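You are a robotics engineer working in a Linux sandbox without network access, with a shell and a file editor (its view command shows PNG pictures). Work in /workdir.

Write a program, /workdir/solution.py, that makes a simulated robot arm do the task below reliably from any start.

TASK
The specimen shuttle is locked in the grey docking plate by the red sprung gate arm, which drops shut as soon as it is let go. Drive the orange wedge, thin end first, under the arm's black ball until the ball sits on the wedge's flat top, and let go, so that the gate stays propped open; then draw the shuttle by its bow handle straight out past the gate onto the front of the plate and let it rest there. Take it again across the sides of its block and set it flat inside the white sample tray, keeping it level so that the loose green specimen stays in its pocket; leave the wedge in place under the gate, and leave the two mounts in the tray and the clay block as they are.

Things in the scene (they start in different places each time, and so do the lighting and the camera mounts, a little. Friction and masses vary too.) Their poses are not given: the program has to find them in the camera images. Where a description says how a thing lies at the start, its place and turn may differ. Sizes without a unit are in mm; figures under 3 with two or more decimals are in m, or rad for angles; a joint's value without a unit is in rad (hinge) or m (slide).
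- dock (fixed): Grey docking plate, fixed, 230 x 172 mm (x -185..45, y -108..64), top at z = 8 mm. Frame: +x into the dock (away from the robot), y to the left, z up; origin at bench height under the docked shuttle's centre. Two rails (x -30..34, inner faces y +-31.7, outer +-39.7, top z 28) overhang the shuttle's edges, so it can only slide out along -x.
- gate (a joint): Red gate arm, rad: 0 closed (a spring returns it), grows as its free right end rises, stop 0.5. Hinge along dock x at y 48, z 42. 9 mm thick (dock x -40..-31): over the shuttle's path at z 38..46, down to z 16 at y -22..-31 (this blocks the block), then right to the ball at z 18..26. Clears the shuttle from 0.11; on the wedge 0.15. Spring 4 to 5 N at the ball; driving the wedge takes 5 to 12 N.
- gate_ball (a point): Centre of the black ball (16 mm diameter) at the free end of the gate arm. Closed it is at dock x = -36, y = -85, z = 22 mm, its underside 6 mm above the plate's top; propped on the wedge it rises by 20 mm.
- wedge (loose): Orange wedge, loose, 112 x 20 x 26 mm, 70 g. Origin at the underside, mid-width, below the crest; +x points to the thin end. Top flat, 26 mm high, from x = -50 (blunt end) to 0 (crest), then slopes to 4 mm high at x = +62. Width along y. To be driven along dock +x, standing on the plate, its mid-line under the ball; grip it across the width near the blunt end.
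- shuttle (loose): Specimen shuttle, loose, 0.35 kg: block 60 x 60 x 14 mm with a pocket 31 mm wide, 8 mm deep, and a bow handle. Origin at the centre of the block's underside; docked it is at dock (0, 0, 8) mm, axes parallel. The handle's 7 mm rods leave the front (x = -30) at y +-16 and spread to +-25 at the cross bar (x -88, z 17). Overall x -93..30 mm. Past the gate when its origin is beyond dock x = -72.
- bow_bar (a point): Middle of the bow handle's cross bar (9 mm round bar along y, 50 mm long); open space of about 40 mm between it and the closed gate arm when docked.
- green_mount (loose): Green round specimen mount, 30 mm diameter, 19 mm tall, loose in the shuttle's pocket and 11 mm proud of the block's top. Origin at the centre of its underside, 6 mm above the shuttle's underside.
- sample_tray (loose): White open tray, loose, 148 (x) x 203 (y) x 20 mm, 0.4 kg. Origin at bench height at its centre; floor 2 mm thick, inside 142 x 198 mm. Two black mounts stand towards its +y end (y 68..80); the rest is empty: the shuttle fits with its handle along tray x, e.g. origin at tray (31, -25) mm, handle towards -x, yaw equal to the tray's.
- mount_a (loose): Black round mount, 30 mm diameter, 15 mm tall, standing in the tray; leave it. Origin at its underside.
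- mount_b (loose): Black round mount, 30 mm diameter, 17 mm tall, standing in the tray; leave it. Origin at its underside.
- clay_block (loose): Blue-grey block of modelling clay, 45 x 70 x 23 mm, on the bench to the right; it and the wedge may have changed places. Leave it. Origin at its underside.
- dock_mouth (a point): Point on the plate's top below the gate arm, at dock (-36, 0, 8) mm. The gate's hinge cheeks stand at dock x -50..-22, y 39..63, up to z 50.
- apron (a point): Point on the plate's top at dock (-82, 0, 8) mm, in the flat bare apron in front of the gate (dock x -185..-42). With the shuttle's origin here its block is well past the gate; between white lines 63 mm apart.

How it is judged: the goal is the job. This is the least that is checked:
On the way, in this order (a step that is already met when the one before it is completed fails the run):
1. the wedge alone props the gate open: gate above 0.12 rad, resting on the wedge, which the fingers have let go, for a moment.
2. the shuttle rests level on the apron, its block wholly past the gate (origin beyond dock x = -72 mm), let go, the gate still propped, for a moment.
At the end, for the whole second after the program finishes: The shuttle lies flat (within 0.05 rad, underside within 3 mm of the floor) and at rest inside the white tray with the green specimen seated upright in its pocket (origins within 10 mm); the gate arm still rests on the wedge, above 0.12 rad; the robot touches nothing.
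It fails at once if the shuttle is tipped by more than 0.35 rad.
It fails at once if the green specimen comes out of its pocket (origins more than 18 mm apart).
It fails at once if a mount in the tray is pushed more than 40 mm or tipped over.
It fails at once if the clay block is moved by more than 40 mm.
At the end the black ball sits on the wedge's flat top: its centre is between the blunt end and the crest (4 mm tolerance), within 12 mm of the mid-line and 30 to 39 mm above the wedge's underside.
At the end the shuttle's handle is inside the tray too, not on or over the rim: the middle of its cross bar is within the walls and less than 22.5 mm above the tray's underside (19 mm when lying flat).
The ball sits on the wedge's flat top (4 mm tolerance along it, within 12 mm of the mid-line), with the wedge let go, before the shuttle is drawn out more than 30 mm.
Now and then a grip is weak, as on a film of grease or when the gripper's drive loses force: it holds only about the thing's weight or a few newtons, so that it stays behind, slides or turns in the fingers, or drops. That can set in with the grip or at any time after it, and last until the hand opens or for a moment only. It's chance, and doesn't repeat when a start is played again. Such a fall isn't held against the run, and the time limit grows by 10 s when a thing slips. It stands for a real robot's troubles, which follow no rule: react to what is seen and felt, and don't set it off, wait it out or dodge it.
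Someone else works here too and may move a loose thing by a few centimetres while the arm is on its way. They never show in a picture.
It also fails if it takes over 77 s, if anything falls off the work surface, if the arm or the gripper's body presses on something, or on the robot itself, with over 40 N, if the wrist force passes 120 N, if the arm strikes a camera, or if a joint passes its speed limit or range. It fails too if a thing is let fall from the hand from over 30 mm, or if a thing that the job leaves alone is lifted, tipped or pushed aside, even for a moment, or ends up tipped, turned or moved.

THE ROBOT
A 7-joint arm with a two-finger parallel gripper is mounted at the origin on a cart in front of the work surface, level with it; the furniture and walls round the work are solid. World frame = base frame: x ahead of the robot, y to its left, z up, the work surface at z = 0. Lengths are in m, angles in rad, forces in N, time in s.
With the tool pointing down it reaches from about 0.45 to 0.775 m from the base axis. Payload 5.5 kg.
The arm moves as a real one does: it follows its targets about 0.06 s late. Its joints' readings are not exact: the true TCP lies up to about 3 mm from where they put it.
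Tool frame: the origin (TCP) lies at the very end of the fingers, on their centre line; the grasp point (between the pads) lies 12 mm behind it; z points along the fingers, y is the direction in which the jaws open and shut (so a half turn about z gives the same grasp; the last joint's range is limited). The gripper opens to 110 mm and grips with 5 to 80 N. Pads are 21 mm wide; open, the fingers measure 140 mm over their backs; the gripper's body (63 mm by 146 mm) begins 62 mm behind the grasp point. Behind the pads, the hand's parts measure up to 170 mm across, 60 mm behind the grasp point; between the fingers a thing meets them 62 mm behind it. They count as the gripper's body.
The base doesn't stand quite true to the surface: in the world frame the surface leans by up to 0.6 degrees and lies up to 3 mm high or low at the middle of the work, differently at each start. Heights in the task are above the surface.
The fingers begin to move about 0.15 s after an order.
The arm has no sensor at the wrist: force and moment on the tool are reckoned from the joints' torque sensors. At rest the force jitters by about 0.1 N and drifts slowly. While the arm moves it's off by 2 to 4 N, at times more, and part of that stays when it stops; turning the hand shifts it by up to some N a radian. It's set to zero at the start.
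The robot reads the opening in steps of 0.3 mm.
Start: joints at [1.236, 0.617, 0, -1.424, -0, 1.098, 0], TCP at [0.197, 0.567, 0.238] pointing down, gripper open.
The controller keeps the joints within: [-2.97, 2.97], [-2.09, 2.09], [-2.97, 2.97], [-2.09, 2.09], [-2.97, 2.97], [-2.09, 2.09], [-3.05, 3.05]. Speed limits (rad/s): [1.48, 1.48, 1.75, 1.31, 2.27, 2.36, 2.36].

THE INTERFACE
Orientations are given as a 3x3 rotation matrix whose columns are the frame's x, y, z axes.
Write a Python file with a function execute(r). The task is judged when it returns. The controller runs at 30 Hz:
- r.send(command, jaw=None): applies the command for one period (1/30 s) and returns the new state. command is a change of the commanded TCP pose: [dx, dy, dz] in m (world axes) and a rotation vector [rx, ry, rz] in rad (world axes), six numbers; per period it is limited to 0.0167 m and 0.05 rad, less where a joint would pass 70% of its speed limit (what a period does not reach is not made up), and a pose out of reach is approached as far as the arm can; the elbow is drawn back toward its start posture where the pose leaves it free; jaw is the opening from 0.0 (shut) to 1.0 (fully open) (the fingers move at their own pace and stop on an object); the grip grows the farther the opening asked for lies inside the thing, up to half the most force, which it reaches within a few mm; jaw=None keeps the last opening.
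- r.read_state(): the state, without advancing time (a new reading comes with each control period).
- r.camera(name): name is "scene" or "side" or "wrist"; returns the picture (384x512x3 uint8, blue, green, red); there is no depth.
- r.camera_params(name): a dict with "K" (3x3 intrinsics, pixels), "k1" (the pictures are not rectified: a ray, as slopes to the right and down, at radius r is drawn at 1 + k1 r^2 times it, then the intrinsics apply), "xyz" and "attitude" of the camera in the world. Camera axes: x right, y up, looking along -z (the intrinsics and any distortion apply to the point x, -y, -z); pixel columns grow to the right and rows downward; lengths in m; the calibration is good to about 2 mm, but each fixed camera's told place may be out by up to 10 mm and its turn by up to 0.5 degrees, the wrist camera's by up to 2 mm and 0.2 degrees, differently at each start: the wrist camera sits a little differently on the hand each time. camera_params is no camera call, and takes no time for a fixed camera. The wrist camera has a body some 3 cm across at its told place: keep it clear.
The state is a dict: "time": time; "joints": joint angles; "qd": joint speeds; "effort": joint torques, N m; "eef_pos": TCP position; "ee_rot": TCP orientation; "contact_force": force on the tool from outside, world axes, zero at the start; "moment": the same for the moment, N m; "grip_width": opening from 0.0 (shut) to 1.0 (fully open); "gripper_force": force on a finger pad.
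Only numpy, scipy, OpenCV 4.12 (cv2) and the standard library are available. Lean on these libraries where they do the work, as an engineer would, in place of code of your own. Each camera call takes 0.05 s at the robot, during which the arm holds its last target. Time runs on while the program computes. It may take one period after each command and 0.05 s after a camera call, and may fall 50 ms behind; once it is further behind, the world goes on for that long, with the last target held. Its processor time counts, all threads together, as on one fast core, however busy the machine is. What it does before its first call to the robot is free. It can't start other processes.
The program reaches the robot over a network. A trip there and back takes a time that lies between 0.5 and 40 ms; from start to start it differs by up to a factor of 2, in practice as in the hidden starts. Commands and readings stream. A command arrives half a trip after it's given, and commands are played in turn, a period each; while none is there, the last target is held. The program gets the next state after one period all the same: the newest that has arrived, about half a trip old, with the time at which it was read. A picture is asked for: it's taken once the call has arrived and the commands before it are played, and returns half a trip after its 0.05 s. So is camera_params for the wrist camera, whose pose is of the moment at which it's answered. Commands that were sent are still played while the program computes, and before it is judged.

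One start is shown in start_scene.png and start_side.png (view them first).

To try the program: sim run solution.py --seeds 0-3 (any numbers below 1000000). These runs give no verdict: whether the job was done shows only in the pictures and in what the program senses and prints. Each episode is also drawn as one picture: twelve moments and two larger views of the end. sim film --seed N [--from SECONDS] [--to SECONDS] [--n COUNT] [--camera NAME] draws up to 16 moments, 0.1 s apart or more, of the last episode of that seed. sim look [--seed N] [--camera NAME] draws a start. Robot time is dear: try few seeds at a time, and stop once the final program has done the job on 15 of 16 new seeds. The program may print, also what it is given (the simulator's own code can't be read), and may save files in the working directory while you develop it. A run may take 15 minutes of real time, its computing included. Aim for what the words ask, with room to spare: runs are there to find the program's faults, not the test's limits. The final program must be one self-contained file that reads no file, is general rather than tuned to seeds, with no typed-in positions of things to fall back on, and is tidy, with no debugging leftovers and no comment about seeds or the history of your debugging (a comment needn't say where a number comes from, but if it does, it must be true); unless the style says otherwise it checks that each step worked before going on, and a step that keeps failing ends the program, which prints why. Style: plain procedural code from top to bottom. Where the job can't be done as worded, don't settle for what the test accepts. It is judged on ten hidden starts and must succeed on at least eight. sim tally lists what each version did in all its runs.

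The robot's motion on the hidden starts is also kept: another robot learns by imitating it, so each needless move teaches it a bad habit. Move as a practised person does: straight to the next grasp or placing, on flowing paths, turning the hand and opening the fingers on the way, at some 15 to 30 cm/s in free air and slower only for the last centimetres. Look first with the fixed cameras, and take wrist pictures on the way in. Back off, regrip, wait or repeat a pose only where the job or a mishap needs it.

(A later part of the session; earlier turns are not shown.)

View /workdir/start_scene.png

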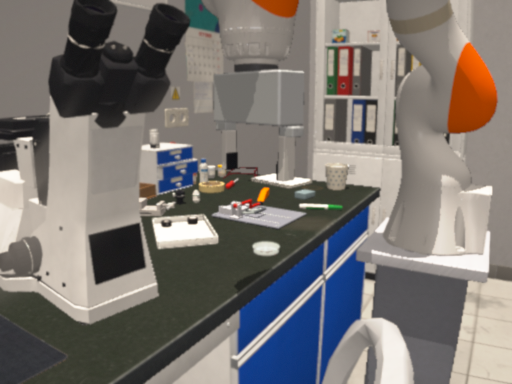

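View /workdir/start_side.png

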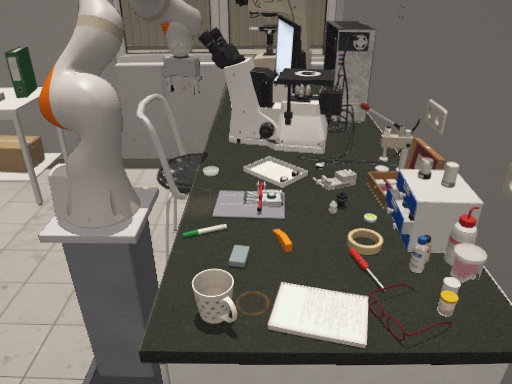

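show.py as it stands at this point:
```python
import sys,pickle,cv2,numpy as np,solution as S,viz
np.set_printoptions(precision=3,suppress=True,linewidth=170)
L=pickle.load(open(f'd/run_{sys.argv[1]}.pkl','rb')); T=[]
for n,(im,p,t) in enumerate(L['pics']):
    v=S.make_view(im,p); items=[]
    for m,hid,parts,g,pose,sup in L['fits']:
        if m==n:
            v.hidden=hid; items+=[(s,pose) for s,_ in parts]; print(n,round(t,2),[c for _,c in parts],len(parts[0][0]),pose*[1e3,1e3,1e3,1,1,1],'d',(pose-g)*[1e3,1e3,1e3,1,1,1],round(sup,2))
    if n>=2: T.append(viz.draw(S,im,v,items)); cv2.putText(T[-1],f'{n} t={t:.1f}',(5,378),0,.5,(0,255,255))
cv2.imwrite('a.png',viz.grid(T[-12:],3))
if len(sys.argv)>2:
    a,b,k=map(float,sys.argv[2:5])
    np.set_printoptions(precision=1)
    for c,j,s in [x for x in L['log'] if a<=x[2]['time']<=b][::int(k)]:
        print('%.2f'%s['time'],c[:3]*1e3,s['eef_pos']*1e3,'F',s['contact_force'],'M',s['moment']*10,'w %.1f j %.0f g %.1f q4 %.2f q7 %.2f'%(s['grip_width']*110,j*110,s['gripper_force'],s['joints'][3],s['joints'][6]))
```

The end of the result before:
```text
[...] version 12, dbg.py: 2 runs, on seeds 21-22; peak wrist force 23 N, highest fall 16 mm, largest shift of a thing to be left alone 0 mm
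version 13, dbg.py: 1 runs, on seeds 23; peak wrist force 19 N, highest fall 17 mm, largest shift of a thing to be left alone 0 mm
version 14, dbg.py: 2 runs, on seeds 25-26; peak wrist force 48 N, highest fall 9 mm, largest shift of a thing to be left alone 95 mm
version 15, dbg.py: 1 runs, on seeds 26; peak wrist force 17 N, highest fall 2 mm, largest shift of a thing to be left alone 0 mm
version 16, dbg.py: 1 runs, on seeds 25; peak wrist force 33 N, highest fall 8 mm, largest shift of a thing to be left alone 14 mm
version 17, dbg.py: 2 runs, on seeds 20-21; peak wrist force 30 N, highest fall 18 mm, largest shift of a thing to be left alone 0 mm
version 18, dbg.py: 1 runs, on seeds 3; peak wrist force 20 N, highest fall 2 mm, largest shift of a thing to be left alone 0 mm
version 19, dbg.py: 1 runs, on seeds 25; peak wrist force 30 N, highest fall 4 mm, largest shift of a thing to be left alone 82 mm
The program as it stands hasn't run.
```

```bash
cd /workdir && sed -n 325,530p solution.py
```

```bash
cd /workdir && tail -40 alllog; python3 show.py 25
```

```text
    specimen = (SPECIMEN, "green")
    partners = [(BAR, "dark"), (BLOCK_TOP, "light")] if fallen else [(BAR, "dark")]
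    yaws = guess[3] + (np.linspace(-0.7, 0.7, 29) if fallen else np.linspace(-0.2, 0.2, 9))
    place = search(view, [specimen], guess, 0.12, [guess[3]], 2 * MM)[1][0]
    fits = []
    for partner in partners:
        scores, poses = search(view, [specimen, partner], place, 6 * MM, yaws, 2 * MM)
        peaks = np.flatnonzero(scores == maximum_filter1d(scores, 5))
        for peak in peaks[np.argsort(-scores[peaks])][:2]:  # a shadow can outscore the bar
            fits.append(refine(view, [specimen, partner], poses[peak], TURNED, (8, 5, 3)))
    shuttle, support = max(fits, key=lambda fit: fit[1])
    if support < 0.6:
        shuttle, support = refine(view, [specimen], place, SHIFTED)
    if support < 0.5:
        raise Mishap("the shuttle is not seen")
    return shuttle


# ---------------------------------------------------------------- moving

STROKE = 110 * MM
RAMP = 11  # periods taken to speed up or slow down
TURN_RATE = 1.3
MOST_TURN = 2.98  # of the hand, from the arm's own bearing
WEAK_GRIP = 18  # N on a pad; a sound grip gives 40
HAND_LENGTH = 0.284  # from the wrist joint to the TCP
INNER_REACH = 0.425  # the wrist this far from the base axis keeps the elbow within its range
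FLIP = np.diag([-1.0, 1.0, -1.0])  # the tool's axes in the hand's frame
UP = np.array([0, 0, 1.0, 0, 0, 0])


def hand_pose(state):
    return np.r_[state["eef_pos"], Rotation.from_matrix(state["ee_rot"] @ FLIP).as_euler("ZYX")]


def make_arm(r):
    """The arm's record: the poses sent so far, the steps still to send and the forces felt.

    `held` is the width of what the fingers hold; `ride` is the upward force above which the
    hand gives way while it slides a thing over the plate.
    """
    state, lens = r.read_state(), r.camera_params("wrist")
    hand = hand_pose(state)
    to_hand = rotation(hand).as_matrix().T
    lens = dict(lens, xyz=to_hand @ (lens["xyz"] - hand[:3]), attitude=to_hand @ lens["attitude"])
    return SimpleNamespace(r=r, state=state, lens=lens, sent=[hand] * 3, steps=np.zeros((0, 6)),
                           forces=[state["contact_force"]], opening=STROKE, held=None, ride=np.inf)


def width(arm):
    return arm.state["grip_width"] * STROKE


def upward_force(arm):
    return np.median(arm.forces[-5:], axis=0)[2]


def path_end(arm):
    return arm.sent[-1] + arm.steps.sum(0)


def tick(arm):
    """Send the next step of the path, or hold still if there is none."""
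    last = arm.sent[-1]
    pose = last + arm.steps[:1].sum(0)
    if arm.forces[-1][2] > arm.ride:
        pose += 0.08 * MM * UP
    turn = (rotation(pose) * rotation(last).inv()).as_rotvec()
    arm.state = arm.r.send(np.r_[pose[:3] - last[:3], turn], jaw=arm.opening / STROKE)
    arm.steps = arm.steps[1:]
    arm.sent.append(pose)
    arm.forces.append(arm.state["contact_force"])


def play(arm, leave=0, firm=False):
    """Follow the path until `leave` periods of it remain, watching for a drop or a collision.

    If the grip has to stay `firm` and does not, the path is cut short and False is returned.
    """
    while len(arm.steps) > leave:
        tick(arm)
        braking = arm.steps[:1] * np.linspace(0.75, 0.25, 3)[:, None] if len(arm.steps) else arm.steps
        jolt = np.linalg.norm(arm.forces[-1] - np.median(arm.forces[-30:], axis=0))
        if jolt > 35 or (arm.held and width(arm) > arm.held + 2 * MM):
            arm.steps = np.tile((arm.sent[-6] - arm.sent[-1]) / 2, (2, 1))
            raise Mishap("the hand ran into something")
        if arm.held and width(arm) < arm.held - 2 * MM:
            arm.steps = braking
            raise Mishap("the fingers lost their hold")
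        if firm and arm.state["gripper_force"] < WEAK_GRIP:
            arm.steps = braking
            return False
    return True


def move(arm, goal, speed=0.25, leave=0, pivot=0.0, firm=False):
    """Add a straight leg to the path and follow it; it blends with what is left of the last leg.

    The point of the hand that goes straight lies `pivot` ahead of the TCP. The leg bends only
    where it would bring the wrist too close to the base.
    """
    start, end = offset(path_end(arm), pivot), offset(goal, pivot)
    swing = np.arctan2(end[1], end[0]) - np.arctan2(start[1], start[0])
    turn = max(np.linalg.norm((end - start)[3:]), abs(end[3] - start[3] - swing))
    duration = max(np.linalg.norm((end - start)[:3]) / speed, turn / TURN_RATE)
    pace = np.convolve(np.ones(int(duration / PERIOD) + 1), np.hanning(RAMP + 2)[1:-1])
    shares = np.r_[0, np.cumsum(pace) / pace.sum()]
    poses = np.array([offset(start + share * (end - start), -pivot) for share in shares])
    wrists = poses[:, :2] + Rotation.from_euler("ZYX", poses[:, 3:]).apply([0, 0, HAND_LENGTH])[:, :2]
    radii = np.linalg.norm(wrists, axis=1, keepdims=True)
    poses[:, :2] += wrists * np.maximum(min(INNER_REACH, *radii[[0, -1], 0]) / radii - 1, 0)
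    steps = np.diff(poses, axis=0)
    steps[:len(arm.steps)] += arm.steps
    arm.steps = steps
    return play(arm, leave, firm)


def feel_down(arm, lowest, speed):
    """Creep down until something is touched and rest just clear of it; False if nothing is."""
    free = upward_force(arm)
    while arm.forces[-1][2] < free + 6:
        if arm.sent[-1][2] < lowest:
            return False
        if not len(arm.steps):
            arm.steps = np.zeros((1, 6))
        arm.steps[0, 2] = min(arm.steps[0, 2], -speed * PERIOD)
        play(arm, len(arm.steps) - 1)
        free += 0.1 * (upward_force(arm) - free)
    arm.steps = np.array([(arm.state["eef_pos"][2] + 0.5 * MM - arm.sent[-1][2]) * UP])
    for _ in range(3):
        tick(arm)
    return True


def set_down(arm, goal, margin, speed):
    """Lower the load to the goal, by feel and at the given speed from `margin` above it."""
    if np.linalg.norm((goal - path_end(arm))[:2]) > 8 * MM:
        move(arm, at_height(goal, path_end(arm)[2]), 0.15, leave=RAMP - 3)
    move(arm, offset(goal, z=margin), 0.1, leave=3)
    if not feel_down(arm, goal[2] - margin - 4 * MM, speed):
        raise Mishap("nothing was felt under the load")


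def reach_down(arm, grasp, by_feel=0.0):
    """Lower the open fingers round a thing; the last `by_feel` of the way ends at a touch."""
    shift = np.linalg.norm((grasp - path_end(arm))[:2])
    move(arm, offset(grasp, z=35 * MM), 0.15, leave=RAMP - 1 if shift < 15 * MM else 6)
    move(arm, offset(grasp, z=by_feel), 0.11, leave=2)
    if by_feel:
        feel_down(arm, grasp[2] + 0.3 * MM, 9 * MM)


def grip(arm, expected):
    """Close the fingers on a thing of the expected width; should it slip out they stay apart."""
    arm.opening = expected - 4 * MM
    widths = []
    while len(widths) < 8 or (np.ptp(widths[-3:]) > 0.4 * MM and len(widths) < 40):
        tick(arm)
        widths.append(width(arm))
    if not -2.5 * MM < width(arm) - expected < 1 * MM:
        raise Mishap(f"the fingers closed to {width(arm) / MM:.0f} mm, not {expected / MM:.0f} mm")
    arm.held = width(arm)


def lift(arm, goal, speed, leave):
    """Raise the load; a grip that gives way as it takes the weight is renewed on the spot."""
    grasp, size = path_end(arm), arm.held
    for _ in range(TRIES):
        if move(arm, goal, speed, leave=RAMP - 1, firm=True):
            play(arm, leave)
            return
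        print("The grip gave way; gripping again.")
        arm.held, arm.opening = None, size + 16 * MM
        move(arm, grasp, 0.06)
        grip(arm, size)
    raise Mishap("the grip keeps giving way")


def release(arm, opening):
    arm.held, arm.ride, arm.opening = None, np.inf, opening
    for _ in range(45):
        tick(arm)
        if width(arm) > opening - 8 * MM and not len(arm.steps):
            return
    raise Failure("the fingers do not open")


def look(arm):
    """A wrist picture with the hand left out, and the hand's pose as it was taken."""
    picture = arm.r.camera("wrist")
    shortfall = hand_pose(arm.r.read_state()) - arm.sent[-1]
    shortfall[3] = wrap(shortfall[3])
    if np.linalg.norm(shortfall[:3]) > 5 * MM or np.linalg.norm(shortfall[3:]) > 0.04:
        arm.sent[-6:] = [pose + shortfall for pose in arm.sent[-6:]]  # a limit held the arm back
    hand = arm.sent[-3]  # the arm follows two periods behind
    view = make_view(picture, dict(arm.lens, xyz=placed(hand, arm.lens["xyz"]),
                                   attitude=rotation(hand).as_matrix() @ arm.lens["attitude"]))
    hide(view, placed(hand, box((-32, 32), (-85, 85), (88, 92))))
    for side in (-1, 1):
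        inner = side * width(arm) / MM / 2
        hide(view, placed(hand, box((-10, 10), (inner, inner + side * 15), (1, 72))))
    return view, hand


def lean_to_reach(pose):
    """How far the wrist must lean outward for the TCP to get this close to the base."""
```

```text
seed 21: ran (42.14 s, 1.41 s of it while the program computed)
  peaks (forces smoothed over 0.04 s; joint_speed as a share of its limit): {'wrist_N': 17.46, 'joint_speed': 0.51}
  printed:
    tag 33973
    shelve_shuttle: the fingers lost their hold.
    The shuttle lies against the tray's wall; sliding it clear.
    shelve_shuttle: the fingers closed to 5 mm, not 9 mm.
    The shuttle lies against the tray's wall; sliding it clear.
    shelve_shuttle: the fingers closed to 5 mm, not 9 mm.
    The shuttle lies against the tray's wall; sliding it clear.
    shelve_shuttle: the fingers closed to 5 mm, not 9 mm.
    Stopped: shelve_shuttle failed 4 times.
seed 20 drawn, picture: /workdir/pics/film_63_20.png
seed 21 drawn, picture: /workdir/pics/film_63_21.png
2 run
seed 3: ran (31.25 s, 0.36 s of it while the program computed)
  peaks (forces smoothed over 0.04 s; joint_speed as a share of its limit): {'wrist_N': 19.87, 'joint_speed': 0.53}; upsets: ['wedge was moved 25 mm at 2.9 s']
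  printed:
    tag 43935
    The grip gave way; gripping again.
    The wedge stayed behind; taking it again.
    The wedge stayed behind; taking it again.
    The grip gave way; gripping again.
    Done: the gate is propped and the shuttle lies in the tray.
seed 3 drawn, picture: /workdir/pics/film_64_3.png
1 run
seed 25: ran (63.16 s, 1.04 s of it while the program computed)
  peaks (forces smoothed over 0.04 s; joint_speed as a share of its limit): {'wrist_N': 30.37, 'joint_speed': 0.51}
  printed:
    tag 71576
    shelve_shuttle: the fingers lost their hold.
    The shuttle lies against the tray's wall; sliding it clear.
    shelve_shuttle: the fingers closed to 62 mm, not 60 mm.
    The shuttle lies against the tray's wall; sliding it clear.
    shelve_shuttle: the fingers closed to 62 mm, not 60 mm.
    The shuttle lies against the tray's wall; sliding it clear.
    shelve_shuttle: the fingers closed to 62 mm, not 60 mm.
    Stopped: shelve_shuttle failed 4 times.
seed 25 drawn, picture: /workdir/pics/film_65_25.png
1 run
0 0.07 ['light'] 8 [580.73   -5.98    0.     -0.035  -0.      0.   ] d [ 0.73  -0.98   0.     0.035 -0.     0.   ] 0.9
0 0.07 ['light'] 8 [497.748 234.77    0.      1.149  -0.      0.   ] d [-2.122 -3.831  0.    -0.003  0.     0.   ] 0.97
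2 2.94 ['light'] 8 [576.156 -30.494   0.     -0.026   0.     -0.   ] d [-0.574 -0.513  0.     0.009  0.    -0.   ] 0.91
3 4.53 ['orange'] 12 [ 464.319 -304.101    1.956    2.293   -0.001    0.001] d [ 1.069 -1.318  1.956 -0.011 -0.001  0.001] 0.94
3 4.53 ['orange'] 12 [ 458.204 -296.839    2.495    5.413   -0.001   -0.003] d [ 2.984 -2.974  2.495 -0.032 -0.001 -0.003] 0.67
4 6.34 ['orange'] 12 [ 464.34  -304.721   28.414    2.3     -0.002    0.003] d [ 0.021 -0.621 -0.444  0.007 -0.002  0.003] 0.89
5 8.69 ['orange'] 12 [ 459.895 -117.312   36.651    0.03    -0.002    0.005] d [ 0.047 -0.017  0.695  0.001 -0.002  0.005] 0.83
5 8.69 ['light'] 8 [573.697 -29.126   1.956  -0.026   0.     -0.   ] d [-2.458  1.368  0.     0.     0.     0.   ] 0.95
6 11.8 ['orange'] 12 [ 551.921 -113.677   10.723   -0.021   -0.      -0.   ] d [ 1.894 -0.066 -0.001  0.004 -0.    -0.   ] 0.79
7 13.78 ['light'] 8 [577.117 -27.322   0.439  -0.022   0.004  -0.002] d [ 3.419  1.803 -1.517  0.004  0.004 -0.002] 0.84
7 13.78 ['green', 'dark'] 48 [576.884 -27.848   8.439   0.024   0.      0.   ] d [-1.272  0.646 -0.    -0.05  -0.     0.   ] 0.31
7 13.78 ['green'] 48 [576.659 -27.764   8.439  -0.026   0.     -0.   ] d [ 0.503  0.729  0.    -0.    -0.     0.   ] 0.88
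7 13.78 ['orange'] 12 [ 557.905 -111.828    8.439   -0.017   -0.      -0.   ] d [ 0.984 -0.651 -0.     0.005 -0.     0.   ] 0.92
8 18.31 ['green', 'dark'] 48 [486.807 -26.809   8.439  -0.188  -0.      0.   ] d [-0.331  0.597 -0.     0.034 -0.     0.   ] 0.32
8 18.31 ['green', 'dark'] 48 [486.651 -26.812   8.44    0.026   0.     -0.   ] d [-0.486  0.594  0.    -0.052  0.    -0.   ] 0.49
8 18.31 ['green'] 48 [486.682 -26.782   8.439  -0.022   0.     -0.   ] d [-0.455  0.623  0.     0.     0.    -0.   ] 0.89
9 22.52 ['green', 'dark'] 48 [514.571 126.29    4.439  -0.119   0.      0.   ] d [ 1.518 -0.448 -0.    -0.176  0.     0.   ] 0.0
9 22.52 ['green', 'dark'] 48 [514.618 126.274   4.439  -0.864  -0.      0.   ] d [-0.435 -0.464 -0.    -0.021 -0.     0.   ] 0.08
9 22.52 ['green', 'light'] 48 [514.67  126.005   4.44   -0.236   0.      0.   ] d [-0.382  1.267  0.     0.008  0.     0.   ] 0.58
9 22.52 ['green', 'light'] 48 [514.594 126.297   4.439  -0.991   0.     -0.   ] d [-0.459 -0.441 -0.     0.002  0.    -0.   ] 0.09
9 22.52 ['green'] 48 [514.591 126.294   4.439  -0.344   0.      0.   ] d [-0.461  1.557 -0.    -0.     0.     0.   ] 0.99
10 30.24 ['green', 'dark'] 48 [536.321 173.713   4.439   0.296  -0.     -0.   ] d [-0.481 -1.075 -0.    -0.01  -0.    -0.   ] 0.22
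10 30.24 ['green', 'dark'] 48 [534.051 174.831   4.44   -0.284   0.      0.   ] d [1.249 0.043 0.001 0.01  0.    0.   ] 0.37
10 30.24 ['green', 'light'] 48 [536.58  173.559   4.439  -0.325   0.     -0.   ] d [-0.222 -1.229  0.    -0.031  0.    -0.   ] 0.65
11 36.54 ['green', 'dark'] 48 [536.09  172.614   0.697   0.311   0.     -0.   ] d [-0.49  -0.944 -0.    -0.014 -0.    -0.   ] 0.13
11 36.54 ['green', 'dark'] 48 [536.073 172.532   0.697  -0.937   0.     -0.   ] d [-0.507 -1.027 -0.     0.088 -0.     0.   ] 0.06
11 36.54 ['green', 'light'] 48 [536.23  172.179   0.697  -0.315   0.     -0.   ] d [-0.35 -1.38  0.    0.01  0.   -0.  ] 0.5
11 36.54 ['green'] 48 [536.083 172.627   0.697  -0.325   0.     -0.   ] d [-0.497 -0.932 -0.    -0.     0.    -0.   ] 0.87
12 43.51 ['green', 'dark'] 48 [536.725 182.09    0.697   0.304   0.     -0.   ] d [-0.551 -0.013 -0.    -0.021 -0.    -0.   ] 0.18
12 43.51 ['green', 'dark'] 48 [536.663 182.112   0.697  -0.956   0.     -0.   ] d [-0.614  0.009 -0.    -0.031 -0.    -0.   ] 0.08
12 43.51 ['green', 'light'] 48 [536.589 181.555   0.697  -0.33    0.     -0.   ] d [-0.687 -0.548  0.    -0.005  0.    -0.   ] 0.47
12 43.51 ['green', 'light'] 48 [536.628 182.107   0.697   0.302   0.     -0.   ] d [-0.648  0.004 -0.    -0.073 -0.    -0.   ] 0.09
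12 43.51 ['green'] 48 [536.663 182.073   0.697  -0.325   0.     -0.   ] d [-0.614 -0.03  -0.     0.     0.    -0.   ] 0.94
13 49.46 ['green', 'dark'] 48 [537.313 181.181   0.625   0.312   0.     -0.   ] d [ 0.65  -0.892 -0.    -0.013 -0.    -0.   ] 0.16
13 49.46 ['green', 'dark'] 48 [537.282 181.167   0.625  -1.012   0.     -0.   ] d [ 0.62  -0.907 -0.     0.013 -0.    -0.   ] 0.09
13 49.46 ['green', 'light'] 48 [537.233 180.647   0.626  -0.318   0.     -0.   ] d [ 0.571 -1.426  0.     0.007  0.    -0.   ] 0.48
13 49.46 ['green'] 48 [537.256 181.236   0.626  -0.325   0.     -0.   ] d [ 0.593 -0.837 -0.    -0.    -0.     0.   ] 0.89
14 56.33 ['green', 'dark'] 48 [536.691 186.06    0.625   0.305   0.     -0.   ] d [-0.161  0.085 -0.     0.03  -0.    -0.   ] 0.18
14 56.33 ['green', 'dark'] 48 [536.619 186.121   0.626  -0.954   0.     -0.   ] d [-0.233  0.147  0.    -0.029  0.     0.   ] 0.08
14 56.33 ['green', 'light'] 48 [536.529 185.365   0.626  -0.329   0.     -0.   ] d [-0.323 -0.609  0.    -0.004  0.    -0.   ] 0.46
14 56.33 ['green', 'light'] 48 [536.7   186.105   0.626   0.332   0.     -0.   ] d [-0.152  0.13   0.    -0.043 -0.     0.   ] 0.11
14 56.33 ['green'] 48 [536.648 186.141   0.626  -0.325   0.     -0.   ] d [-0.204  0.166 -0.     0.    -0.    -0.   ] 0.94
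```

View /workdir/a.png

View /workdir/pics/film_65_25.png

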